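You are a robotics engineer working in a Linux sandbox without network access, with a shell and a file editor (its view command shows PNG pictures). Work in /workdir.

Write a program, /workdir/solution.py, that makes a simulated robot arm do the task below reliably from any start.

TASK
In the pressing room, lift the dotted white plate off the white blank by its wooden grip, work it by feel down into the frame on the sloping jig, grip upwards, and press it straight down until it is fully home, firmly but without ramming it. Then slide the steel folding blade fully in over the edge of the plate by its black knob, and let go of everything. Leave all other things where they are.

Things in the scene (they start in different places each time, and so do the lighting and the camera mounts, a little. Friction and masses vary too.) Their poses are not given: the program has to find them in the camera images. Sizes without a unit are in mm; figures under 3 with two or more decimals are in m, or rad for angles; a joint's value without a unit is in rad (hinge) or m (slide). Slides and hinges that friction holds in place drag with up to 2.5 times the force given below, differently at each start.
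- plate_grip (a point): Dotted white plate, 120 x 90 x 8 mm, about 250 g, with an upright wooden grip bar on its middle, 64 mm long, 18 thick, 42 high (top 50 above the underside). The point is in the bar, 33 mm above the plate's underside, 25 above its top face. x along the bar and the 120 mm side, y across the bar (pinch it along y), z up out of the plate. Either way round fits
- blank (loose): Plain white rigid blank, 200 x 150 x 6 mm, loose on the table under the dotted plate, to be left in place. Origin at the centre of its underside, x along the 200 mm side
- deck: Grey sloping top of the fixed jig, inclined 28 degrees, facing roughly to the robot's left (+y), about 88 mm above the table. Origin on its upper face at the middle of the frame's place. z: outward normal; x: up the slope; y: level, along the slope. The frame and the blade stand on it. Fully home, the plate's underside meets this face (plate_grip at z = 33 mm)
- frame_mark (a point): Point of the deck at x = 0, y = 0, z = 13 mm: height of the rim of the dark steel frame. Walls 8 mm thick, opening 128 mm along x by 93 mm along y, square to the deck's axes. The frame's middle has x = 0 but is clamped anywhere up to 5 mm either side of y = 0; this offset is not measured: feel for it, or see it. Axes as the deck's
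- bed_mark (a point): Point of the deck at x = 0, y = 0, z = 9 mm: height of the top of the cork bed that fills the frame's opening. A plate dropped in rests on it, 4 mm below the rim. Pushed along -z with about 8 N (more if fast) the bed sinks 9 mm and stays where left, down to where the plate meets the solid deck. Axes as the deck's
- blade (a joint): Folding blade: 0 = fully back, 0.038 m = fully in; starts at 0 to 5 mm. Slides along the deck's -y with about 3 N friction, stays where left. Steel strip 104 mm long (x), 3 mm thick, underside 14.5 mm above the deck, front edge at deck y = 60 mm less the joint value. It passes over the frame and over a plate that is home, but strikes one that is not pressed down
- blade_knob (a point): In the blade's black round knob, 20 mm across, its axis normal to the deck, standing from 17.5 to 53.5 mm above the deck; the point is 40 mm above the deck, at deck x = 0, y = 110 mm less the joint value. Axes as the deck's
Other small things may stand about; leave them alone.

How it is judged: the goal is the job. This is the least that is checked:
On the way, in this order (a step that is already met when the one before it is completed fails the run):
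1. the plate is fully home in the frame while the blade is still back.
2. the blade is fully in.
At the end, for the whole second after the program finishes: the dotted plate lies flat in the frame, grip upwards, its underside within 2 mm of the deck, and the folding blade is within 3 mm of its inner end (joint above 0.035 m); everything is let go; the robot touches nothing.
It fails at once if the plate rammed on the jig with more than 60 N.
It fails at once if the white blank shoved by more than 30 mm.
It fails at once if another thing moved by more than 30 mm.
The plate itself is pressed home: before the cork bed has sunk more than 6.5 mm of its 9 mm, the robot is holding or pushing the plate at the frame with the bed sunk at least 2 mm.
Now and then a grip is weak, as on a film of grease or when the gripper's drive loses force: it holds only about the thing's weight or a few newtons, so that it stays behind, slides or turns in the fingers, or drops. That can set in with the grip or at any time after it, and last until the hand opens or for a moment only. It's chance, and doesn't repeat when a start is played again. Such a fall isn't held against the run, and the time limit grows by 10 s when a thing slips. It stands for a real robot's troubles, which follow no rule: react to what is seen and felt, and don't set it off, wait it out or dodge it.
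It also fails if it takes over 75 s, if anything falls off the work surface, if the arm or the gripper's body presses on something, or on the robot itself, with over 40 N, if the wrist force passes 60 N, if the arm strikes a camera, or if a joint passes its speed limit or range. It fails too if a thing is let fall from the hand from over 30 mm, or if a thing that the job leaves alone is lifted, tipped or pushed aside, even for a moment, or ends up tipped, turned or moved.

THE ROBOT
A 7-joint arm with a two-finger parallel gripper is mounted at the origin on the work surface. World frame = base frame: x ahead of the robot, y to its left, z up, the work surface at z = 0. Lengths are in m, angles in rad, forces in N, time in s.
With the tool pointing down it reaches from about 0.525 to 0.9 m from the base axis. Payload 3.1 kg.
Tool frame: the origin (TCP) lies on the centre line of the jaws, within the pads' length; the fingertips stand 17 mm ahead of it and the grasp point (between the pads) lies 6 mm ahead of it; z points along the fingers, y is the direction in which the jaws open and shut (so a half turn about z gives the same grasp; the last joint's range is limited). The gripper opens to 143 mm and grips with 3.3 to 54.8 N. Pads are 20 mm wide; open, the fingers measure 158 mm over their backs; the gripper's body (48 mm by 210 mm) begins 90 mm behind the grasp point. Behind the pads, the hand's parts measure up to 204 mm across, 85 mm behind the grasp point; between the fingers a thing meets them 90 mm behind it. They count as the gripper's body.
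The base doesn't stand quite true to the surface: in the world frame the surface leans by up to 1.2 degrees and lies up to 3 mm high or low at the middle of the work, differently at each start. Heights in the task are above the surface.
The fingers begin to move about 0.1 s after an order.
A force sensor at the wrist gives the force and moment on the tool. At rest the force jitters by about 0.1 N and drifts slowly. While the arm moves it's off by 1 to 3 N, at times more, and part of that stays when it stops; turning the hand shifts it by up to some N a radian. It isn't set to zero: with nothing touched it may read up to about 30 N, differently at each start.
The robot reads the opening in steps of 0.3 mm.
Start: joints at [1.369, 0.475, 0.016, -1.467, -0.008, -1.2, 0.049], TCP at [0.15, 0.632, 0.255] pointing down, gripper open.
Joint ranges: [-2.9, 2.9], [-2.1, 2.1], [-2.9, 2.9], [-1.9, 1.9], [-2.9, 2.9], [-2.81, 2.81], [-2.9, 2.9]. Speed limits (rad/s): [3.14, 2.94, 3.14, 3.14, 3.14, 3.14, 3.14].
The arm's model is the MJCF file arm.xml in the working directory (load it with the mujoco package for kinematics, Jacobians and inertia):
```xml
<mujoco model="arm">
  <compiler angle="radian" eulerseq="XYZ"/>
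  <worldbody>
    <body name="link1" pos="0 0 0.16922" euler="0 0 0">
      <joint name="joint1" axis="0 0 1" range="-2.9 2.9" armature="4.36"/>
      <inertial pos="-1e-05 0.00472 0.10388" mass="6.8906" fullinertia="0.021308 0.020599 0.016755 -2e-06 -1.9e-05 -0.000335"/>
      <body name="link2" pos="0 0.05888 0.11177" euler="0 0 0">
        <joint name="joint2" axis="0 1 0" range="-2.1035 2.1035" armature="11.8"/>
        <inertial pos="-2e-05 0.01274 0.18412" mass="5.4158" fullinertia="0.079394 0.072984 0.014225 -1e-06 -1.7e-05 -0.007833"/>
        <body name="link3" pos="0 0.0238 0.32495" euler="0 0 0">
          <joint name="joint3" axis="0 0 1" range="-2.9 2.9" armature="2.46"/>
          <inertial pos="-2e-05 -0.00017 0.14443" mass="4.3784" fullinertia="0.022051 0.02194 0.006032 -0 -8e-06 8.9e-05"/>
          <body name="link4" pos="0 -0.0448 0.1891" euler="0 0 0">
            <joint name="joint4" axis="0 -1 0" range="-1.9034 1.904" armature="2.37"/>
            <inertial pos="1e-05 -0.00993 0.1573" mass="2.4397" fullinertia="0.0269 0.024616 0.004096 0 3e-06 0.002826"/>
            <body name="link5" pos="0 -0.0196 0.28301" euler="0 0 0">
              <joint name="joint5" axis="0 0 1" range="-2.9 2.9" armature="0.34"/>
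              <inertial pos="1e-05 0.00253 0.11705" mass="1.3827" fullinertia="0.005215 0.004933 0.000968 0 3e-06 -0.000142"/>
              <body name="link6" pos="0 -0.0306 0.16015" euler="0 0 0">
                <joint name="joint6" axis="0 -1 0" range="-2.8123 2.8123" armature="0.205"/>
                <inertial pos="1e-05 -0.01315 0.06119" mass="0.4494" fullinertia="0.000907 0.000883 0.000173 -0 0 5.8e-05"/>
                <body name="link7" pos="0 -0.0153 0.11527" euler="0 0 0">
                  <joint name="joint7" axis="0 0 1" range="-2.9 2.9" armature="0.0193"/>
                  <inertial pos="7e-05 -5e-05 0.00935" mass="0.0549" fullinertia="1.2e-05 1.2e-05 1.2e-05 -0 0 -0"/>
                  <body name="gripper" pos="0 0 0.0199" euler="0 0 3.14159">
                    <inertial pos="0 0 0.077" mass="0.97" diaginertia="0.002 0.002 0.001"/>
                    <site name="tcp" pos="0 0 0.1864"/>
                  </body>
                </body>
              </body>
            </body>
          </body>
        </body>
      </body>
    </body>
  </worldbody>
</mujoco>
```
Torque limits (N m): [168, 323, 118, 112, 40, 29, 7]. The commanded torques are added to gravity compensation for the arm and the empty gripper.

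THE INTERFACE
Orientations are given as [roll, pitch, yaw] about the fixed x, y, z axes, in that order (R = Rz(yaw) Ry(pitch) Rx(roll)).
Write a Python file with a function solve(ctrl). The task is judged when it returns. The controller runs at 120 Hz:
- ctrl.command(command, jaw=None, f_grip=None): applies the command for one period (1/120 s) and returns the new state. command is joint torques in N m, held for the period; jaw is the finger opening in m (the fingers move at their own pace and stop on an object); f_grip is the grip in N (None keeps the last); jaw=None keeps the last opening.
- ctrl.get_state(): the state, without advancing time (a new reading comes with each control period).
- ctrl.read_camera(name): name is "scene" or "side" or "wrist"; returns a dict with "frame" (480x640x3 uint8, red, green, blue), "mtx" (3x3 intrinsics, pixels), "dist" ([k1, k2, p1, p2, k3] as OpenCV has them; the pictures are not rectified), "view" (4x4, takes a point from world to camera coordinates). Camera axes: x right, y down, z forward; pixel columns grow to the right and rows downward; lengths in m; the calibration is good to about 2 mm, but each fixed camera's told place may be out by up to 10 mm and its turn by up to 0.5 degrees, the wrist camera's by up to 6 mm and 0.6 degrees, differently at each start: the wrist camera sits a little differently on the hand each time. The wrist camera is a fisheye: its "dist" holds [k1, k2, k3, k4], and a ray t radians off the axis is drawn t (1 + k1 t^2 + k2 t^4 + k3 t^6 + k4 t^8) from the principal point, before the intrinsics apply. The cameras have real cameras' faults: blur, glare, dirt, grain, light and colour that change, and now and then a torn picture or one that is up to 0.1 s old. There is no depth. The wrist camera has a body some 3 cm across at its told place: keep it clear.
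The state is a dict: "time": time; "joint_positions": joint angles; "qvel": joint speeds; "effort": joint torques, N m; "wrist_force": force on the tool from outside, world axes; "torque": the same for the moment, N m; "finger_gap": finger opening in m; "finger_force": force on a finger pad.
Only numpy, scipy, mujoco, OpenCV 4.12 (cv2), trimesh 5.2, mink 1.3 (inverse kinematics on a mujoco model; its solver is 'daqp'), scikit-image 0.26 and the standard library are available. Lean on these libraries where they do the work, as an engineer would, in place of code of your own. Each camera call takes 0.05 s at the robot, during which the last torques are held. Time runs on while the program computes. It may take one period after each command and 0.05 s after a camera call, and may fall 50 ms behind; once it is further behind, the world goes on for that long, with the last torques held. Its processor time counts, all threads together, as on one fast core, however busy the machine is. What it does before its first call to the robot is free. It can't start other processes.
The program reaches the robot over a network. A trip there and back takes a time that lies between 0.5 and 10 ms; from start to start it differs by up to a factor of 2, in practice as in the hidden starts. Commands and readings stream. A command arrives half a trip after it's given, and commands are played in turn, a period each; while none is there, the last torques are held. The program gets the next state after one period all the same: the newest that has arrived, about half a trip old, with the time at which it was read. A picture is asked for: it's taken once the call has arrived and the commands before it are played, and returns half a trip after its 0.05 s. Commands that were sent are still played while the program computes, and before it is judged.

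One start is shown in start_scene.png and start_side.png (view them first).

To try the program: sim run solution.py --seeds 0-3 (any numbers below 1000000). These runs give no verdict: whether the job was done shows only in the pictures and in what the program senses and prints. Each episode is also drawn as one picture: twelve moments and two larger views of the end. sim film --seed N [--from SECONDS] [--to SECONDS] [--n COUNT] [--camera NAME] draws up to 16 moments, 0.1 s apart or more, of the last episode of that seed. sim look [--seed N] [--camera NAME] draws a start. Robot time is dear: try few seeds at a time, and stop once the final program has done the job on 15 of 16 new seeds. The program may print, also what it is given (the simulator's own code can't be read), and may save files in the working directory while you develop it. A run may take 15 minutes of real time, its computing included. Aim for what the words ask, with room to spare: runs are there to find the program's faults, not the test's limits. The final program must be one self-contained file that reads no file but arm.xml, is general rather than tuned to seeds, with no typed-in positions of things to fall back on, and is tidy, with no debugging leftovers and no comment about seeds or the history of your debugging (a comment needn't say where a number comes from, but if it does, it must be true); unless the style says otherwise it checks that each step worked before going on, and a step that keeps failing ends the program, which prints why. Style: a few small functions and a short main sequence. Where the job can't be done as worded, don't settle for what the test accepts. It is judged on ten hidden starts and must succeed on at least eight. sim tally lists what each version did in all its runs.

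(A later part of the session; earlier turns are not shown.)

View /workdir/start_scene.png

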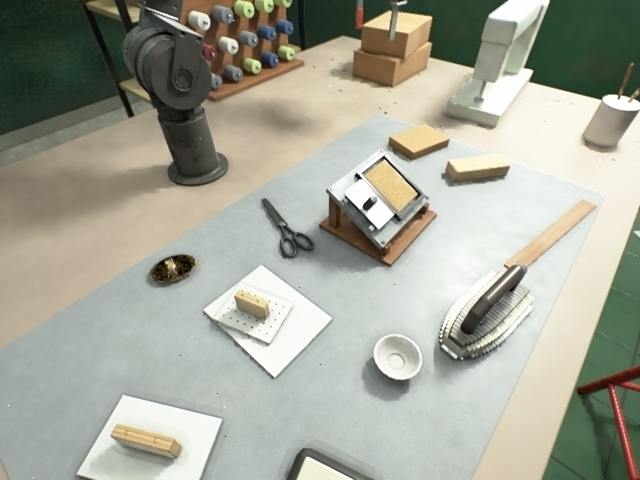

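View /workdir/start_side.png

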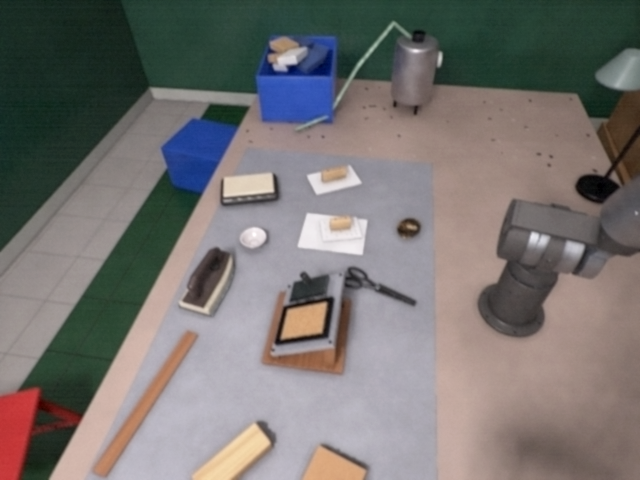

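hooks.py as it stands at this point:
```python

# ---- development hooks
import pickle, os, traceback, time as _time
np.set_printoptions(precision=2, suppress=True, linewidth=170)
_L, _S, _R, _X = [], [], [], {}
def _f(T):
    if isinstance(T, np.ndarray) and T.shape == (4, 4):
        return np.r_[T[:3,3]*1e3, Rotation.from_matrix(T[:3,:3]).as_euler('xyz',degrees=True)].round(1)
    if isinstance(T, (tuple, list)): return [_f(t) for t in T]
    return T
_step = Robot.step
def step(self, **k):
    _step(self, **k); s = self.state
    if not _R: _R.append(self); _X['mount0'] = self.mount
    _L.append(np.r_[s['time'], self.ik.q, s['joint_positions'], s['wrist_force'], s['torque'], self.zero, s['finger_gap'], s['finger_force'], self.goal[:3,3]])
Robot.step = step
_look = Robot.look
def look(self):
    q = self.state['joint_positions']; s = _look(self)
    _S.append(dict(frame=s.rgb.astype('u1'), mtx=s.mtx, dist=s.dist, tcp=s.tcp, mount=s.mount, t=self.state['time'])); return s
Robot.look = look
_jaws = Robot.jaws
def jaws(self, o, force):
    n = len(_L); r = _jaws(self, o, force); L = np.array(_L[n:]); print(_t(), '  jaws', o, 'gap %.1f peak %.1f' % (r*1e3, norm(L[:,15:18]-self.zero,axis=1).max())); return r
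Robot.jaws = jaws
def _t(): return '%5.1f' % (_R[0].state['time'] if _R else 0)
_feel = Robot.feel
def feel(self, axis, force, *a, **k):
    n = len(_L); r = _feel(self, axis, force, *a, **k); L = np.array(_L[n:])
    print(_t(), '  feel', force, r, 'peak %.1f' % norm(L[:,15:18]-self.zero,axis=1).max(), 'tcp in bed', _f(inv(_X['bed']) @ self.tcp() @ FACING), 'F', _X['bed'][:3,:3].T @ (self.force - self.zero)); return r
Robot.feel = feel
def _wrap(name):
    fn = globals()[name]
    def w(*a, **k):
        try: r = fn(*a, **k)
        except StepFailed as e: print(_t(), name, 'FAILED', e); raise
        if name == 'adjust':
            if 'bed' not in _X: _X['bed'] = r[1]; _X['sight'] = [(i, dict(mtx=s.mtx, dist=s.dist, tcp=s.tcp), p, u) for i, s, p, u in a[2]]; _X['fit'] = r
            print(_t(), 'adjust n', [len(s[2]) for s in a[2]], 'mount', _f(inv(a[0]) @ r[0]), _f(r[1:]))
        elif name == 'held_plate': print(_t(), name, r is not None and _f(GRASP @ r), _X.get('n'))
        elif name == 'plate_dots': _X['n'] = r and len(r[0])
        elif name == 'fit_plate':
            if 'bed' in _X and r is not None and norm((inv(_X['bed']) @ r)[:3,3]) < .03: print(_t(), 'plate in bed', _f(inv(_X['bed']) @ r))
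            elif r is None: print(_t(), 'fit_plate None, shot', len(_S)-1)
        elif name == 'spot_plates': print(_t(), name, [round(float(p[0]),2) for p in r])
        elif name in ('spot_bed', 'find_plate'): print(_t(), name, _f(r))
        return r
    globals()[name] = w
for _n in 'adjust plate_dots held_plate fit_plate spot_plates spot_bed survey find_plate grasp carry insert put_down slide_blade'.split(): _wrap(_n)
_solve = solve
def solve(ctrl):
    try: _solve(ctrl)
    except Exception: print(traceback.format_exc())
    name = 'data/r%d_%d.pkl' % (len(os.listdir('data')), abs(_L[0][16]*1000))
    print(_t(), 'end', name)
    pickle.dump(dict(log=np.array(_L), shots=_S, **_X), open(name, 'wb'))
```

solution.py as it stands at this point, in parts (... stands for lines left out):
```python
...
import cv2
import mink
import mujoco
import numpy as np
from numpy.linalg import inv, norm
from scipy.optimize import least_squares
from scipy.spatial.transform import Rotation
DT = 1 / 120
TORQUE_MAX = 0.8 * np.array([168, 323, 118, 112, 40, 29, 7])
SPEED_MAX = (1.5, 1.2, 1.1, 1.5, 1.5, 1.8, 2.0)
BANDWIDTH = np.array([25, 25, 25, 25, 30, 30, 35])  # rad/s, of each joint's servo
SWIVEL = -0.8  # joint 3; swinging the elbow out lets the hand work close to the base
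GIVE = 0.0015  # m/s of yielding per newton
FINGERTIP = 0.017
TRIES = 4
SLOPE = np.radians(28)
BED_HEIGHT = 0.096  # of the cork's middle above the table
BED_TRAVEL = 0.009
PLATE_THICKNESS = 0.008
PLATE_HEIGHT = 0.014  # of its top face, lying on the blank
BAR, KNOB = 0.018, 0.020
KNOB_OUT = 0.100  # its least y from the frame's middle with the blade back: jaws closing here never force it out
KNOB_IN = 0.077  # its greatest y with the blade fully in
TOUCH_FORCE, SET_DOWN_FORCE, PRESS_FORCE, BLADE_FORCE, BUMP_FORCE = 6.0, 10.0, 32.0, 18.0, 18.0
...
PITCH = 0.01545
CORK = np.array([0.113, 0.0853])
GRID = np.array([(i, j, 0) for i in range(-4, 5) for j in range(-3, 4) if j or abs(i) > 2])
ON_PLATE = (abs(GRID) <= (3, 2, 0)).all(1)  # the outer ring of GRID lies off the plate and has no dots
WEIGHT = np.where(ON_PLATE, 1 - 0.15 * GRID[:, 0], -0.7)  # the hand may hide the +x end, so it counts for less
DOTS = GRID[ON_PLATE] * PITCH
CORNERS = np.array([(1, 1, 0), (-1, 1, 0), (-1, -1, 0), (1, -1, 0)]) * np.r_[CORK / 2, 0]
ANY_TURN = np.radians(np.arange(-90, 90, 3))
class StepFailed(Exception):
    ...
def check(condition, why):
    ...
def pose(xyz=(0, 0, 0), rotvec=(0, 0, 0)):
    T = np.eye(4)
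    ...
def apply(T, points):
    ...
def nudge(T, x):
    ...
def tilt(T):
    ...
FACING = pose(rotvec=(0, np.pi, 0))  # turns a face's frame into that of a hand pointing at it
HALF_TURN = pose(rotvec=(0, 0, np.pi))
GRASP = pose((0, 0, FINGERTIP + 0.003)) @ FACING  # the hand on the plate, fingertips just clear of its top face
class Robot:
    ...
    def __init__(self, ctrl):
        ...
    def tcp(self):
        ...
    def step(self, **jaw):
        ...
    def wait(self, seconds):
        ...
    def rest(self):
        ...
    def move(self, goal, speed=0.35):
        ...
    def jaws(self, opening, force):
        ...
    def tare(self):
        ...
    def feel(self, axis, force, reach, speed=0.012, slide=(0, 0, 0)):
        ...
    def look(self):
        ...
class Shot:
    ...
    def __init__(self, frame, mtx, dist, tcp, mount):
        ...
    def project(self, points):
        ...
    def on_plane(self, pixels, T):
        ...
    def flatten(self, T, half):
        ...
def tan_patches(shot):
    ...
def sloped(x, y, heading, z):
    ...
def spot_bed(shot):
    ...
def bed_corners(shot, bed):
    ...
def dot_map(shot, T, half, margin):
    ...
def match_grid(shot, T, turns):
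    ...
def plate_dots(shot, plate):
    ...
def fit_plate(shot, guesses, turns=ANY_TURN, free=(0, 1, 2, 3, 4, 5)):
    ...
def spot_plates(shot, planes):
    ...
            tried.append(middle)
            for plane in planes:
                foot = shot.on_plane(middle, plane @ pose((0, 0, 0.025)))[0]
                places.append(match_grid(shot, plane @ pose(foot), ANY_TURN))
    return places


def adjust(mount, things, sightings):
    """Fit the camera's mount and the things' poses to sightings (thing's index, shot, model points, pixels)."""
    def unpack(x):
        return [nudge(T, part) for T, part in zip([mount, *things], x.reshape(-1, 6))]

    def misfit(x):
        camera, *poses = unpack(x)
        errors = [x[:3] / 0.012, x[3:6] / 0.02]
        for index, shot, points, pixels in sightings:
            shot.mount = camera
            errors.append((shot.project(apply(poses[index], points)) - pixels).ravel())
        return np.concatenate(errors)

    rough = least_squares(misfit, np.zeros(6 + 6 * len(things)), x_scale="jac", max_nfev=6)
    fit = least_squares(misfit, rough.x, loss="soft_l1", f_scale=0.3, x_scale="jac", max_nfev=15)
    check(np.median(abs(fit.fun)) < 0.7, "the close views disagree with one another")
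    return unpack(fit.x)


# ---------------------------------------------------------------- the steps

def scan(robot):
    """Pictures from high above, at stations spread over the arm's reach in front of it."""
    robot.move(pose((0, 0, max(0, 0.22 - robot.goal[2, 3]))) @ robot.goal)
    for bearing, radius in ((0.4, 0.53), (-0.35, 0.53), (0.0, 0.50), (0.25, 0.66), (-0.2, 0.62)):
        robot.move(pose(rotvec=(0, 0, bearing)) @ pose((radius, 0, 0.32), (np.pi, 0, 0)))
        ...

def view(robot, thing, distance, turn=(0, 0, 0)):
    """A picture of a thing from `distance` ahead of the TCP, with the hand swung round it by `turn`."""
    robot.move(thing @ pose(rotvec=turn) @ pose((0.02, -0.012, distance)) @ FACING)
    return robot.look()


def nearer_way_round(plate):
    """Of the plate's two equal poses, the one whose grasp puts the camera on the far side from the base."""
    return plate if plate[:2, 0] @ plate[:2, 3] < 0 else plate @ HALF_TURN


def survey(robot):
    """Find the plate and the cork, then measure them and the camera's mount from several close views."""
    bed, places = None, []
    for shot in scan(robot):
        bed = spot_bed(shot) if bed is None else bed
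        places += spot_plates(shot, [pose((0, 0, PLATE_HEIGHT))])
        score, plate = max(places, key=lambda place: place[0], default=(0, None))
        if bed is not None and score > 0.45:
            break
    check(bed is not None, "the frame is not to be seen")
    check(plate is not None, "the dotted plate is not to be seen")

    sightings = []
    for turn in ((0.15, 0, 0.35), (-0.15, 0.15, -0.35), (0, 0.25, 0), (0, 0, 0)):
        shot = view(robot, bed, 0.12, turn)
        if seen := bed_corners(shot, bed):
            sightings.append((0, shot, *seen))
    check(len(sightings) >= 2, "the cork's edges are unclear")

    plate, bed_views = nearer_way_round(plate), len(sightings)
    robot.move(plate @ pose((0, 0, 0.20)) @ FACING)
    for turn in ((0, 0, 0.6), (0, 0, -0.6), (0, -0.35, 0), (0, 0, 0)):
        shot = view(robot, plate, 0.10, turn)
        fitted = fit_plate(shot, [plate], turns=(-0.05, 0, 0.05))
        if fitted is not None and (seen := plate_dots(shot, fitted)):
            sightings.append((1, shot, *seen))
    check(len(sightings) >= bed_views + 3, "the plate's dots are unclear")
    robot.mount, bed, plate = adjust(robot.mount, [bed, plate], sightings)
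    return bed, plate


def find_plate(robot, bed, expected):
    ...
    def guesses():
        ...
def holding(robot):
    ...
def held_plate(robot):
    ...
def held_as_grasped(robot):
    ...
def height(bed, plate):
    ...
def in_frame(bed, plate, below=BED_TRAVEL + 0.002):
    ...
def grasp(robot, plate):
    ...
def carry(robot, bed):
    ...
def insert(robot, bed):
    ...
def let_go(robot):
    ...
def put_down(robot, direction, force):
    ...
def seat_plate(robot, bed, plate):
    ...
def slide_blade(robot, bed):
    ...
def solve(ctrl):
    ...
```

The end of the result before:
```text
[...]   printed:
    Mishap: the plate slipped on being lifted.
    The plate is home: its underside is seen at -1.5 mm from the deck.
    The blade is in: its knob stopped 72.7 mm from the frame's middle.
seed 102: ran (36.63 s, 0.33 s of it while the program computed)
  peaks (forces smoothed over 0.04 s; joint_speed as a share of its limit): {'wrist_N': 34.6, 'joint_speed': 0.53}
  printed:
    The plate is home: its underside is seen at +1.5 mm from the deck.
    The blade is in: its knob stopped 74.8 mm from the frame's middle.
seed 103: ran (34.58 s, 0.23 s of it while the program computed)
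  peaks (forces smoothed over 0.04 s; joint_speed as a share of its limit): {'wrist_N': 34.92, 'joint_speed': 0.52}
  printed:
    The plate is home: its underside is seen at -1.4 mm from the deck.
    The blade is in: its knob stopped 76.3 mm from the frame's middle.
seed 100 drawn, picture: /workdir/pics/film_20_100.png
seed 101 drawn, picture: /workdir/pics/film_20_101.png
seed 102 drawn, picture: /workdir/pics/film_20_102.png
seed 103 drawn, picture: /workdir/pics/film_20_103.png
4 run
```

```bash
cd /workdir; cp solution.py old_solution.py; python - <<'E'
s=open('solution.py').read()
def rep(a,b):
    global s
    assert s.count(a)==1,a
    s=s.replace(a,b)
a=s.index("def adjust");b=s.index("# ---------------------------------------------------------------- the steps")
s=s[:a]+'''def adjust(mount, bed, plate, bed_views, plate_views):
    """Fit the camera's mount and both poses to all views, each a (shot, model points, pixels).

    Blur and light change the cork's apparent size a little, so that is fitted too and depth comes from parallax.
    """
    def unpack(x):
        return nudge(mount, x[:6]), nudge(bed, x[6:12]), nudge(plate, x[12:18])

    def misfit(x):
        camera, bed_now, plate_now = unpack(x)
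        errors = [x[:3] / 0.012, x[3:6] / 0.02, x[18:] / 0.03]
        for T, scale, views in ((bed_now, 1 + x[18], bed_views), (plate_now, 1, plate_views)):
            for shot, points, pixels in views:
                shot.mount = camera
                errors.append((shot.project(apply(T, scale * points)) - pixels).ravel())
        return np.concatenate(errors)

    rough = least_squares(misfit, np.zeros(19), x_scale="jac", max_nfev=6)
    fit = least_squares(misfit, rough.x, loss="soft_l1", f_scale=0.3, x_scale="jac", max_nfev=15)
    check(np.median(abs(fit.fun)) < 0.7, "the close views disagree with one another")
    return unpack(fit.x)


'''+s[b:]
rep("    sightings = []\n","    bed_views, plate_views = [], []\n")
rep("sightings.append((0, shot, *seen))","bed_views.append((shot, *seen))")
rep("sightings.append((1, shot, *seen))","plate_views.append((shot, *seen))")
rep("check(len(sightings) >= 2,","check(len(bed_views) >= 2,")
rep("plate, bed_views = nearer_way_round(plate), len(sightings)","plate = nearer_way_round(plate)")
rep("check(len(sightings) >= bed_views + 3,","check(len(plate_views) >= 3,")
rep("adjust(robot.mount, [bed, plate], sightings)","adjust(robot.mount, bed, plate, bed_views, plate_views)")
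open('solution.py','w').write(s)
E
cat > t7.py <<'E'
import pickle,glob
from solution import *
import old_solution as O
np.set_printoptions(precision=2,suppress=True,linewidth=190)
out=[]
for fn in sorted(glob.glob('data/r*')):
  d=pickle.load(open(fn,'rb'));S=[]
  if 'r3_' in fn: continue
  for i,s,_,_ in d['sight']:
    p=[p for p in d['shots'] if np.allclose(p['tcp'],s['tcp'])][0]
    sh=Shot(p['frame'],p['mtx'],p['dist'],p['tcp'],d['mount0'])
    S.append((i,sh,*(plate_dots(sh,fit_plate(sh,[d['fit'][2]],[0])) if i else bed_corners(sh,d['fit'][1]))))
  row=[]
  for m,b,_ in (O.adjust(d['mount0'],d['fit'][1:],S),adjust(d['mount0'],*d['fit'][1:],[s[1:] for s in S if not s[0]],[s[1:] for s in S if s[0]])):
    p=d['shots'][-1];pl=fit_plate(Shot(p['frame'],p['mtx'],p['dist'],p['tcp'],m),[b])
    row+=[height(b,pl)*1e3,*((inv(b)@pl)[:2,3]*1e3),np.degrees(tilt(inv(b)@pl))]
  print(fn,np.array(row));out.append(row)
print(np.mean(out,0),np.std(out,0))
E
python t7.py; sim film --seed 101 --from 19 --to 24 --n 12 --camera wrist
```

View /workdir/pics/film_20_101.png

```text
data/r10_6338.pkl [ 1.17 -4.03  0.1   0.51  0.14 -3.96  0.05  0.55]
data/r11_2114.pkl [ 0.54 -4.07 -0.82  0.83  0.05 -4.04 -0.84  0.84]
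data/r12_21605.pkl [-1.11 -4.2  -1.09  0.05 -0.4  -4.24 -1.09  0.11]
data/r13_2483.pkl [ 1.27 -4.2  -0.85  1.54  0.19 -4.23 -0.84  1.48]
data/r14_2317.pkl [-0.46 -4.28 -1.13  0.03 -0.15 -4.26 -1.13  0.03]
data/r4_15050.pkl [-1.83 -4.18 -0.93  0.25  0.01 -4.14 -0.94  0.31]
data/r5_1090.pkl [ 0.09 -4.35 -1.62  0.5  -0.41 -4.32 -1.63  0.51]
data/r6_21605.pkl [-1.22 -4.13 -0.78  0.21 -0.28 -4.18 -0.8   0.24]
data/r7_6428.pkl [ 0.7  -4.44 -1.14  0.97  0.04 -4.4  -1.17  0.99]
data/r8_16426.pkl [ 0.48 -4.34 -1.44  0.56  0.11 -4.3  -1.44  0.5 ]
data/r9_28554.pkl [ 0.   -4.05 -0.88  0.5   0.48 -4.05 -0.87  0.49]
[-0.03 -4.21 -0.96  0.54 -0.02 -4.19 -0.97  0.55] [0.97 0.13 0.42 0.42 0.26 0.13 0.41 0.4 ]
picture: /workdir/pics/part_2_101.png
```

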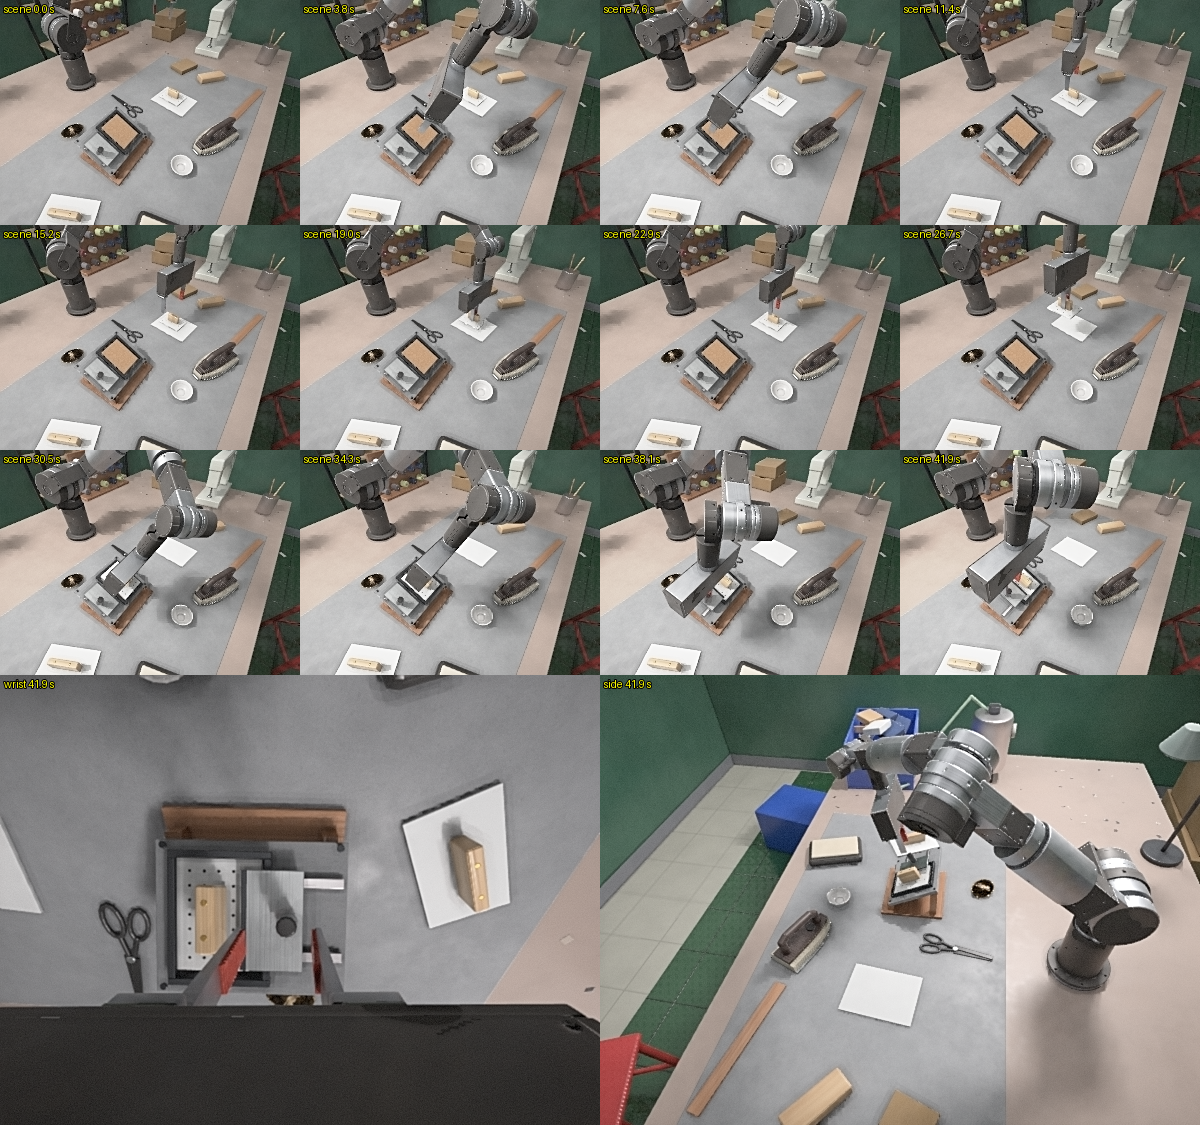

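View /workdir/pics/part_2_101.png

```bash
cd /workdir; sed -i 's/below=0.003/below=0.002/' solution.py; sed -i 's/^def nearer_way_round/def camera_outwards/; s/nearer_way_round/camera_outwards/g' solution.py; sim run solution.py --seeds 200-207
```

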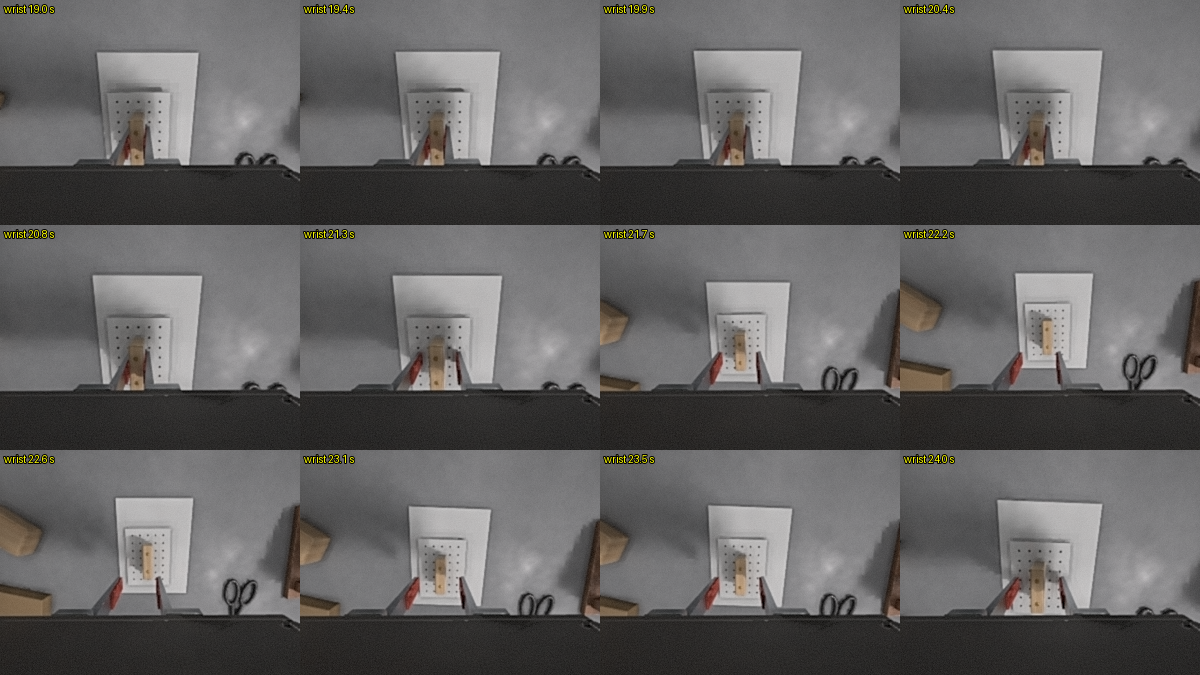

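```text
seed 200: stopped at 16.53 s: the force at the wrist passed 60 N (16.53 s, 0.45 s of it while the program computed)
  peaks (forces smoothed over 0.04 s; joint_speed as a share of its limit): {'wrist_N': 77.55, 'joint_speed': 0.64}
seed 201: ran (36.64 s, 0.36 s of it while the program computed)
  peaks (forces smoothed over 0.04 s; joint_speed as a share of its limit): {'wrist_N': 33.93, 'joint_speed': 0.53}
  printed:
    The plate is home: its underside is seen at -0.1 mm from the deck.
    The blade is in: its knob stopped 75.9 mm from the frame's middle.
seed 202: ran (37.07 s, 0.4 s of it while the program computed)
  peaks (forces smoothed over 0.04 s; joint_speed as a share of its limit): {'wrist_N': 33.73, 'joint_speed': 0.53}
  printed:
    The plate is home: its underside is seen at -0.4 mm from the deck.
    The blade is in: its knob stopped 69.7 mm from the frame's middle.
seed 203: ran (37.18 s, 0.33 s of it while the program computed)
  peaks (forces smoothed over 0.04 s; joint_speed as a share of its limit): {'wrist_N': 34.15, 'joint_speed': 0.53}
  printed:
    The plate is home: its underside is seen at -0.6 mm from the deck.
    The blade is in: its knob stopped 74.6 mm from the frame's middle.
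seed 204: ran (36.92 s, 0.33 s of it while the program computed)
  peaks (forces smoothed over 0.04 s; joint_speed as a share of its limit): {'wrist_N': 33.53, 'joint_speed': 0.52}
  printed:
    The plate is home: its underside is seen at -1.4 mm from the deck.
    The blade is in: its knob stopped 71.0 mm from the frame's middle.
seed 205: ran (36.83 s, 0.36 s of it while the program computed)
  peaks (forces smoothed over 0.04 s; joint_speed as a share of its limit): {'wrist_N': 33.97, 'joint_speed': 0.53}
  printed:
    The plate is home: its underside is seen at -2.1 mm from the deck.
    The blade is in: its knob stopped 73.0 mm from the frame's middle.
seed 206: ran (37.52 s, 0.39 s of it while the program computed)
  peaks (forces smoothed over 0.04 s; joint_speed as a share of its limit): {'wrist_N': 34.27, 'joint_speed': 0.53}
  printed:
    The plate is home: its underside is seen at -0.8 mm from the deck.
    The blade is in: its knob stopped 70.4 mm from the frame's middle.
seed 207: ran (36.58 s, 0.37 s of it while the program computed)
  peaks (forces smoothed over 0.04 s; joint_speed as a share of its limit): {'wrist_N': 34.06, 'joint_speed': 0.53}
  printed:
    The plate is home: its underside is seen at -0.4 mm from the deck.
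    The blade is in: its knob stopped 75.9 mm from the frame's middle.
seed 200 drawn, picture: /workdir/pics/film_28_200.png
seed 201 drawn, picture: /workdir/pics/film_28_201.png
seed 202 drawn, picture: /workdir/pics/film_28_202.png
seed 203 drawn, picture: /workdir/pics/film_28_203.png
seed 204 drawn, picture: /workdir/pics/film_28_204.png
seed 205 drawn, picture: /workdir/pics/film_28_205.png
seed 206 drawn, picture: /workdir/pics/film_28_206.png
seed 207 drawn, picture: /workdir/pics/film_28_207.png
8 run
```

```bash
cd /workdir; python - <<'E'
h=open('hooks.py').read()
h=h.replace("[(i, dict(mtx=s.mtx, dist=s.dist, tcp=s.tcp), p, u) for i, s, p, u in a[2]]","[(i, dict(mtx=s.mtx, dist=s.dist, tcp=s.tcp), p, u) for i in (0,1) for s, p, u in a[3+i]]")
h=h.replace("[len(s[2]) for s in a[2]], 'mount', _f(inv(a[0]) @ r[0]), _f(r[1:]))","[len(s[2]) for s in a[3]+a[4]], 'mount', _f(inv(a[0]) @ r[0]), _f(r[1:]), 'from', _f(a[2])); _save()")
h=h.replace("""    name = 'data/r%d_%d.pkl' % (len(os.listdir('data')), abs(_L[0][16]*1000))
    print(_t(), 'end', name)
""","""    print(_t(), 'end'); _save()
def _save():
    name = 'data/s%d.pkl' % abs(_L[0][16]*1000); print(name)
""")
open('hooks.py','w').write(h)
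E
cat solution.py hooks.py > dev.py; sim run dev.py --seeds 200; sim run dev.py --seeds 101;  sim run dev.py --seeds 205
```

View /workdir/pics/film_28_200.png

```text
seed 200: stopped at 16.53 s: the force at the wrist passed 60 N (16.53 s, 0.45 s of it while the program computed)
  peaks (forces smoothed over 0.04 s; joint_speed as a share of its limit): {'wrist_N': 77.55, 'joint_speed': 0.64}
  printed:
      2.3 spot_bed [526.8 199.8  99.2   0.  -28.  171.2]
      2.3 spot_plates [0.0]
      4.2 spot_plates [0.18, 0.12, 0.11]
      5.6 spot_plates [0.05, 0.11, 0.05, 0.15, 0.15]
      7.2 spot_plates [0.14, 0.07, 0.16]
      8.8 spot_plates [0.1, 0.03, 0.0, 0.0]
seed 200 drawn, picture: /workdir/pics/film_29_200.png
1 run
seed 101: ran (34.65 s, 0.26 s of it while the program computed)
  peaks (forces smoothed over 0.04 s; joint_speed as a share of its limit): {'wrist_N': 35.13, 'joint_speed': 0.52}
  printed:
      2.3 spot_bed [ 512.4 -186.6   96.6    0.   -28.  -172.7]
      2.3 spot_plates [0.0, 0.89, 0.0]
     15.4 adjust n [4, 4, 4, 4, 29, 26, 29, 29] mount [-0.7 -2.7  3.8  0.1 -0.1 -1.3] [array([ 507.2, -180.2,   95.3,   -0.4,  -27.4, -175.8]), array([521.4, 199.4,   9.5,   0.1,   1.5, 175.7])] from [519.3 196.1  14.    0.    0.  174. ]
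    data/s22087.pkl
     17.6   jaws 0.0 gap 17.8 peak 0.9
     18.3 held_plate [-0.1  0.9 -0.1 -0.   0.1 -0. ] 19
     19.7 held_plate [-0.2  0.9  0.3 -0.  -0.3  0. ] 20
     21.9 held_plate [-0.2  0.9 -0.1  0.   0.1 -0. ] 17
     24.1   feel 6.0 True peak 6.5 tcp in bed [ 0.3 -0.8 27.1  0.  -0.1  0. ] F [ 1.74 -0.81  6.19]
     25.6   feel 32.0 True peak 37.7 tcp in bed [ 0.3 -0.8 17.8  0.1  0.   0. ] F [ 1.77 -1.09 32.25]
     26.1   feel 0 True peak 32.4 tcp in bed [ 0.6 -1.5 19.7 -0.  -0.1 -0.1] F [-0.48  3.31 -0.8 ]
     26.6   jaws 0.05 gap 50.1 peak 4.8
     27.9 plate in bed [-4.2 -1.5 -2.1 -0.4  0.6  0. ]
     27.9 find_plate [ 509.9 -178.4   91.5   -0.8  -26.8 -175.8]
    The plate is home: its underside is seen at -1.1 mm from the deck.
     30.3   jaws 0.0 gap 19.5 peak 11.5
     32.1   feel 18.0 True peak 21.2 tcp in bed [-0.8 73.  36.   0.5 11.5  0. ] F [-1.75 20.78 -1.47]
     32.6   jaws 0.05 gap 50.1 peak 21.0
    The blade is in: its knob stopped 72.7 mm from the frame's middle.
     33.4 end
    data/s22087.pkl
seed 101 drawn, picture: /workdir/pics/film_30_101.png
1 run
seed 205: ran (36.83 s, 0.38 s of it while the program computed)
  peaks (forces smoothed over 0.04 s; joint_speed as a share of its limit): {'wrist_N': 33.85, 'joint_speed': 0.53}
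  printed:
      2.3 spot_bed [543.7 185.2 102.4   0.  -28.  170.7]
      2.3 spot_plates [0.09, 0.0, 0.14, 0.17]
      4.3 spot_plates [0.18, 0.88, 0.14]
     17.4 adjust n [4, 4, 4, 4, 30, 29, 29, 30] mount [ 2.5  2.9  6.  -0.2 -0.1 -0.4] [array([540.3, 182. ,  98.3,   0. , -27.5, 171.3]), array([ 542. , -197.3,   13.3,    0. ,    0.3,  163.9])] from [ 547.  -197.5   14.     0.     0.   165. ]
    data/s4578.pkl
     19.5   jaws 0.0 gap 17.8 peak 2.2
     20.2 held_plate [-0.4  0.1 -4.2 -0.  -0.3 -0. ] 19
     21.6 held_plate [-0.4 -0.  -4.5 -0.  -0.4 -0. ] 20
     23.8 held_plate [-0.6 -0.  -4.4 -0.  -0.3  0. ] 19
     26.2   feel 6.0 True peak 6.5 tcp in bed [ 0.6  0.1 29.8  0.   0.3  0. ] F [-0.36 -0.02  6.45]
     27.8   feel 32.0 True peak 36.4 tcp in bed [ 0.6  0.1 20.7 -0.   0.3  0. ] F [ 3.25 -1.49 31.05]
     28.3   feel 0 True peak 28.9 tcp in bed [ 0.6 -0.7 22.5 -0.   0.3  0.2] F [ 0.12  0.04 -0.02]
     28.8   jaws 0.05 gap 50.1 peak 2.7
     30.1 plate in bed [-3.8 -0.6 -3.  -0.3 -0.6  0.1]
     30.1 find_plate [542.3 182.3  93.8  -0.3 -28.1 171.4]
    The plate is home: its underside is seen at -2.0 mm from the deck.
     32.4   jaws 0.0 gap 19.5 peak 12.5
     34.3   feel 18.0 True peak 23.0 tcp in bed [ 0.1 73.3 36.3  0.3 11.5 -0. ] F [-0.07 22.02 -5.04]
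     34.8   jaws 0.05 gap 50.1 peak 20.5
    The blade is in: its knob stopped 73.0 mm from the frame's middle.
     35.5 end
    data/s4578.pkl
seed 205 drawn, picture: /workdir/pics/film_31_205.png
1 run
```

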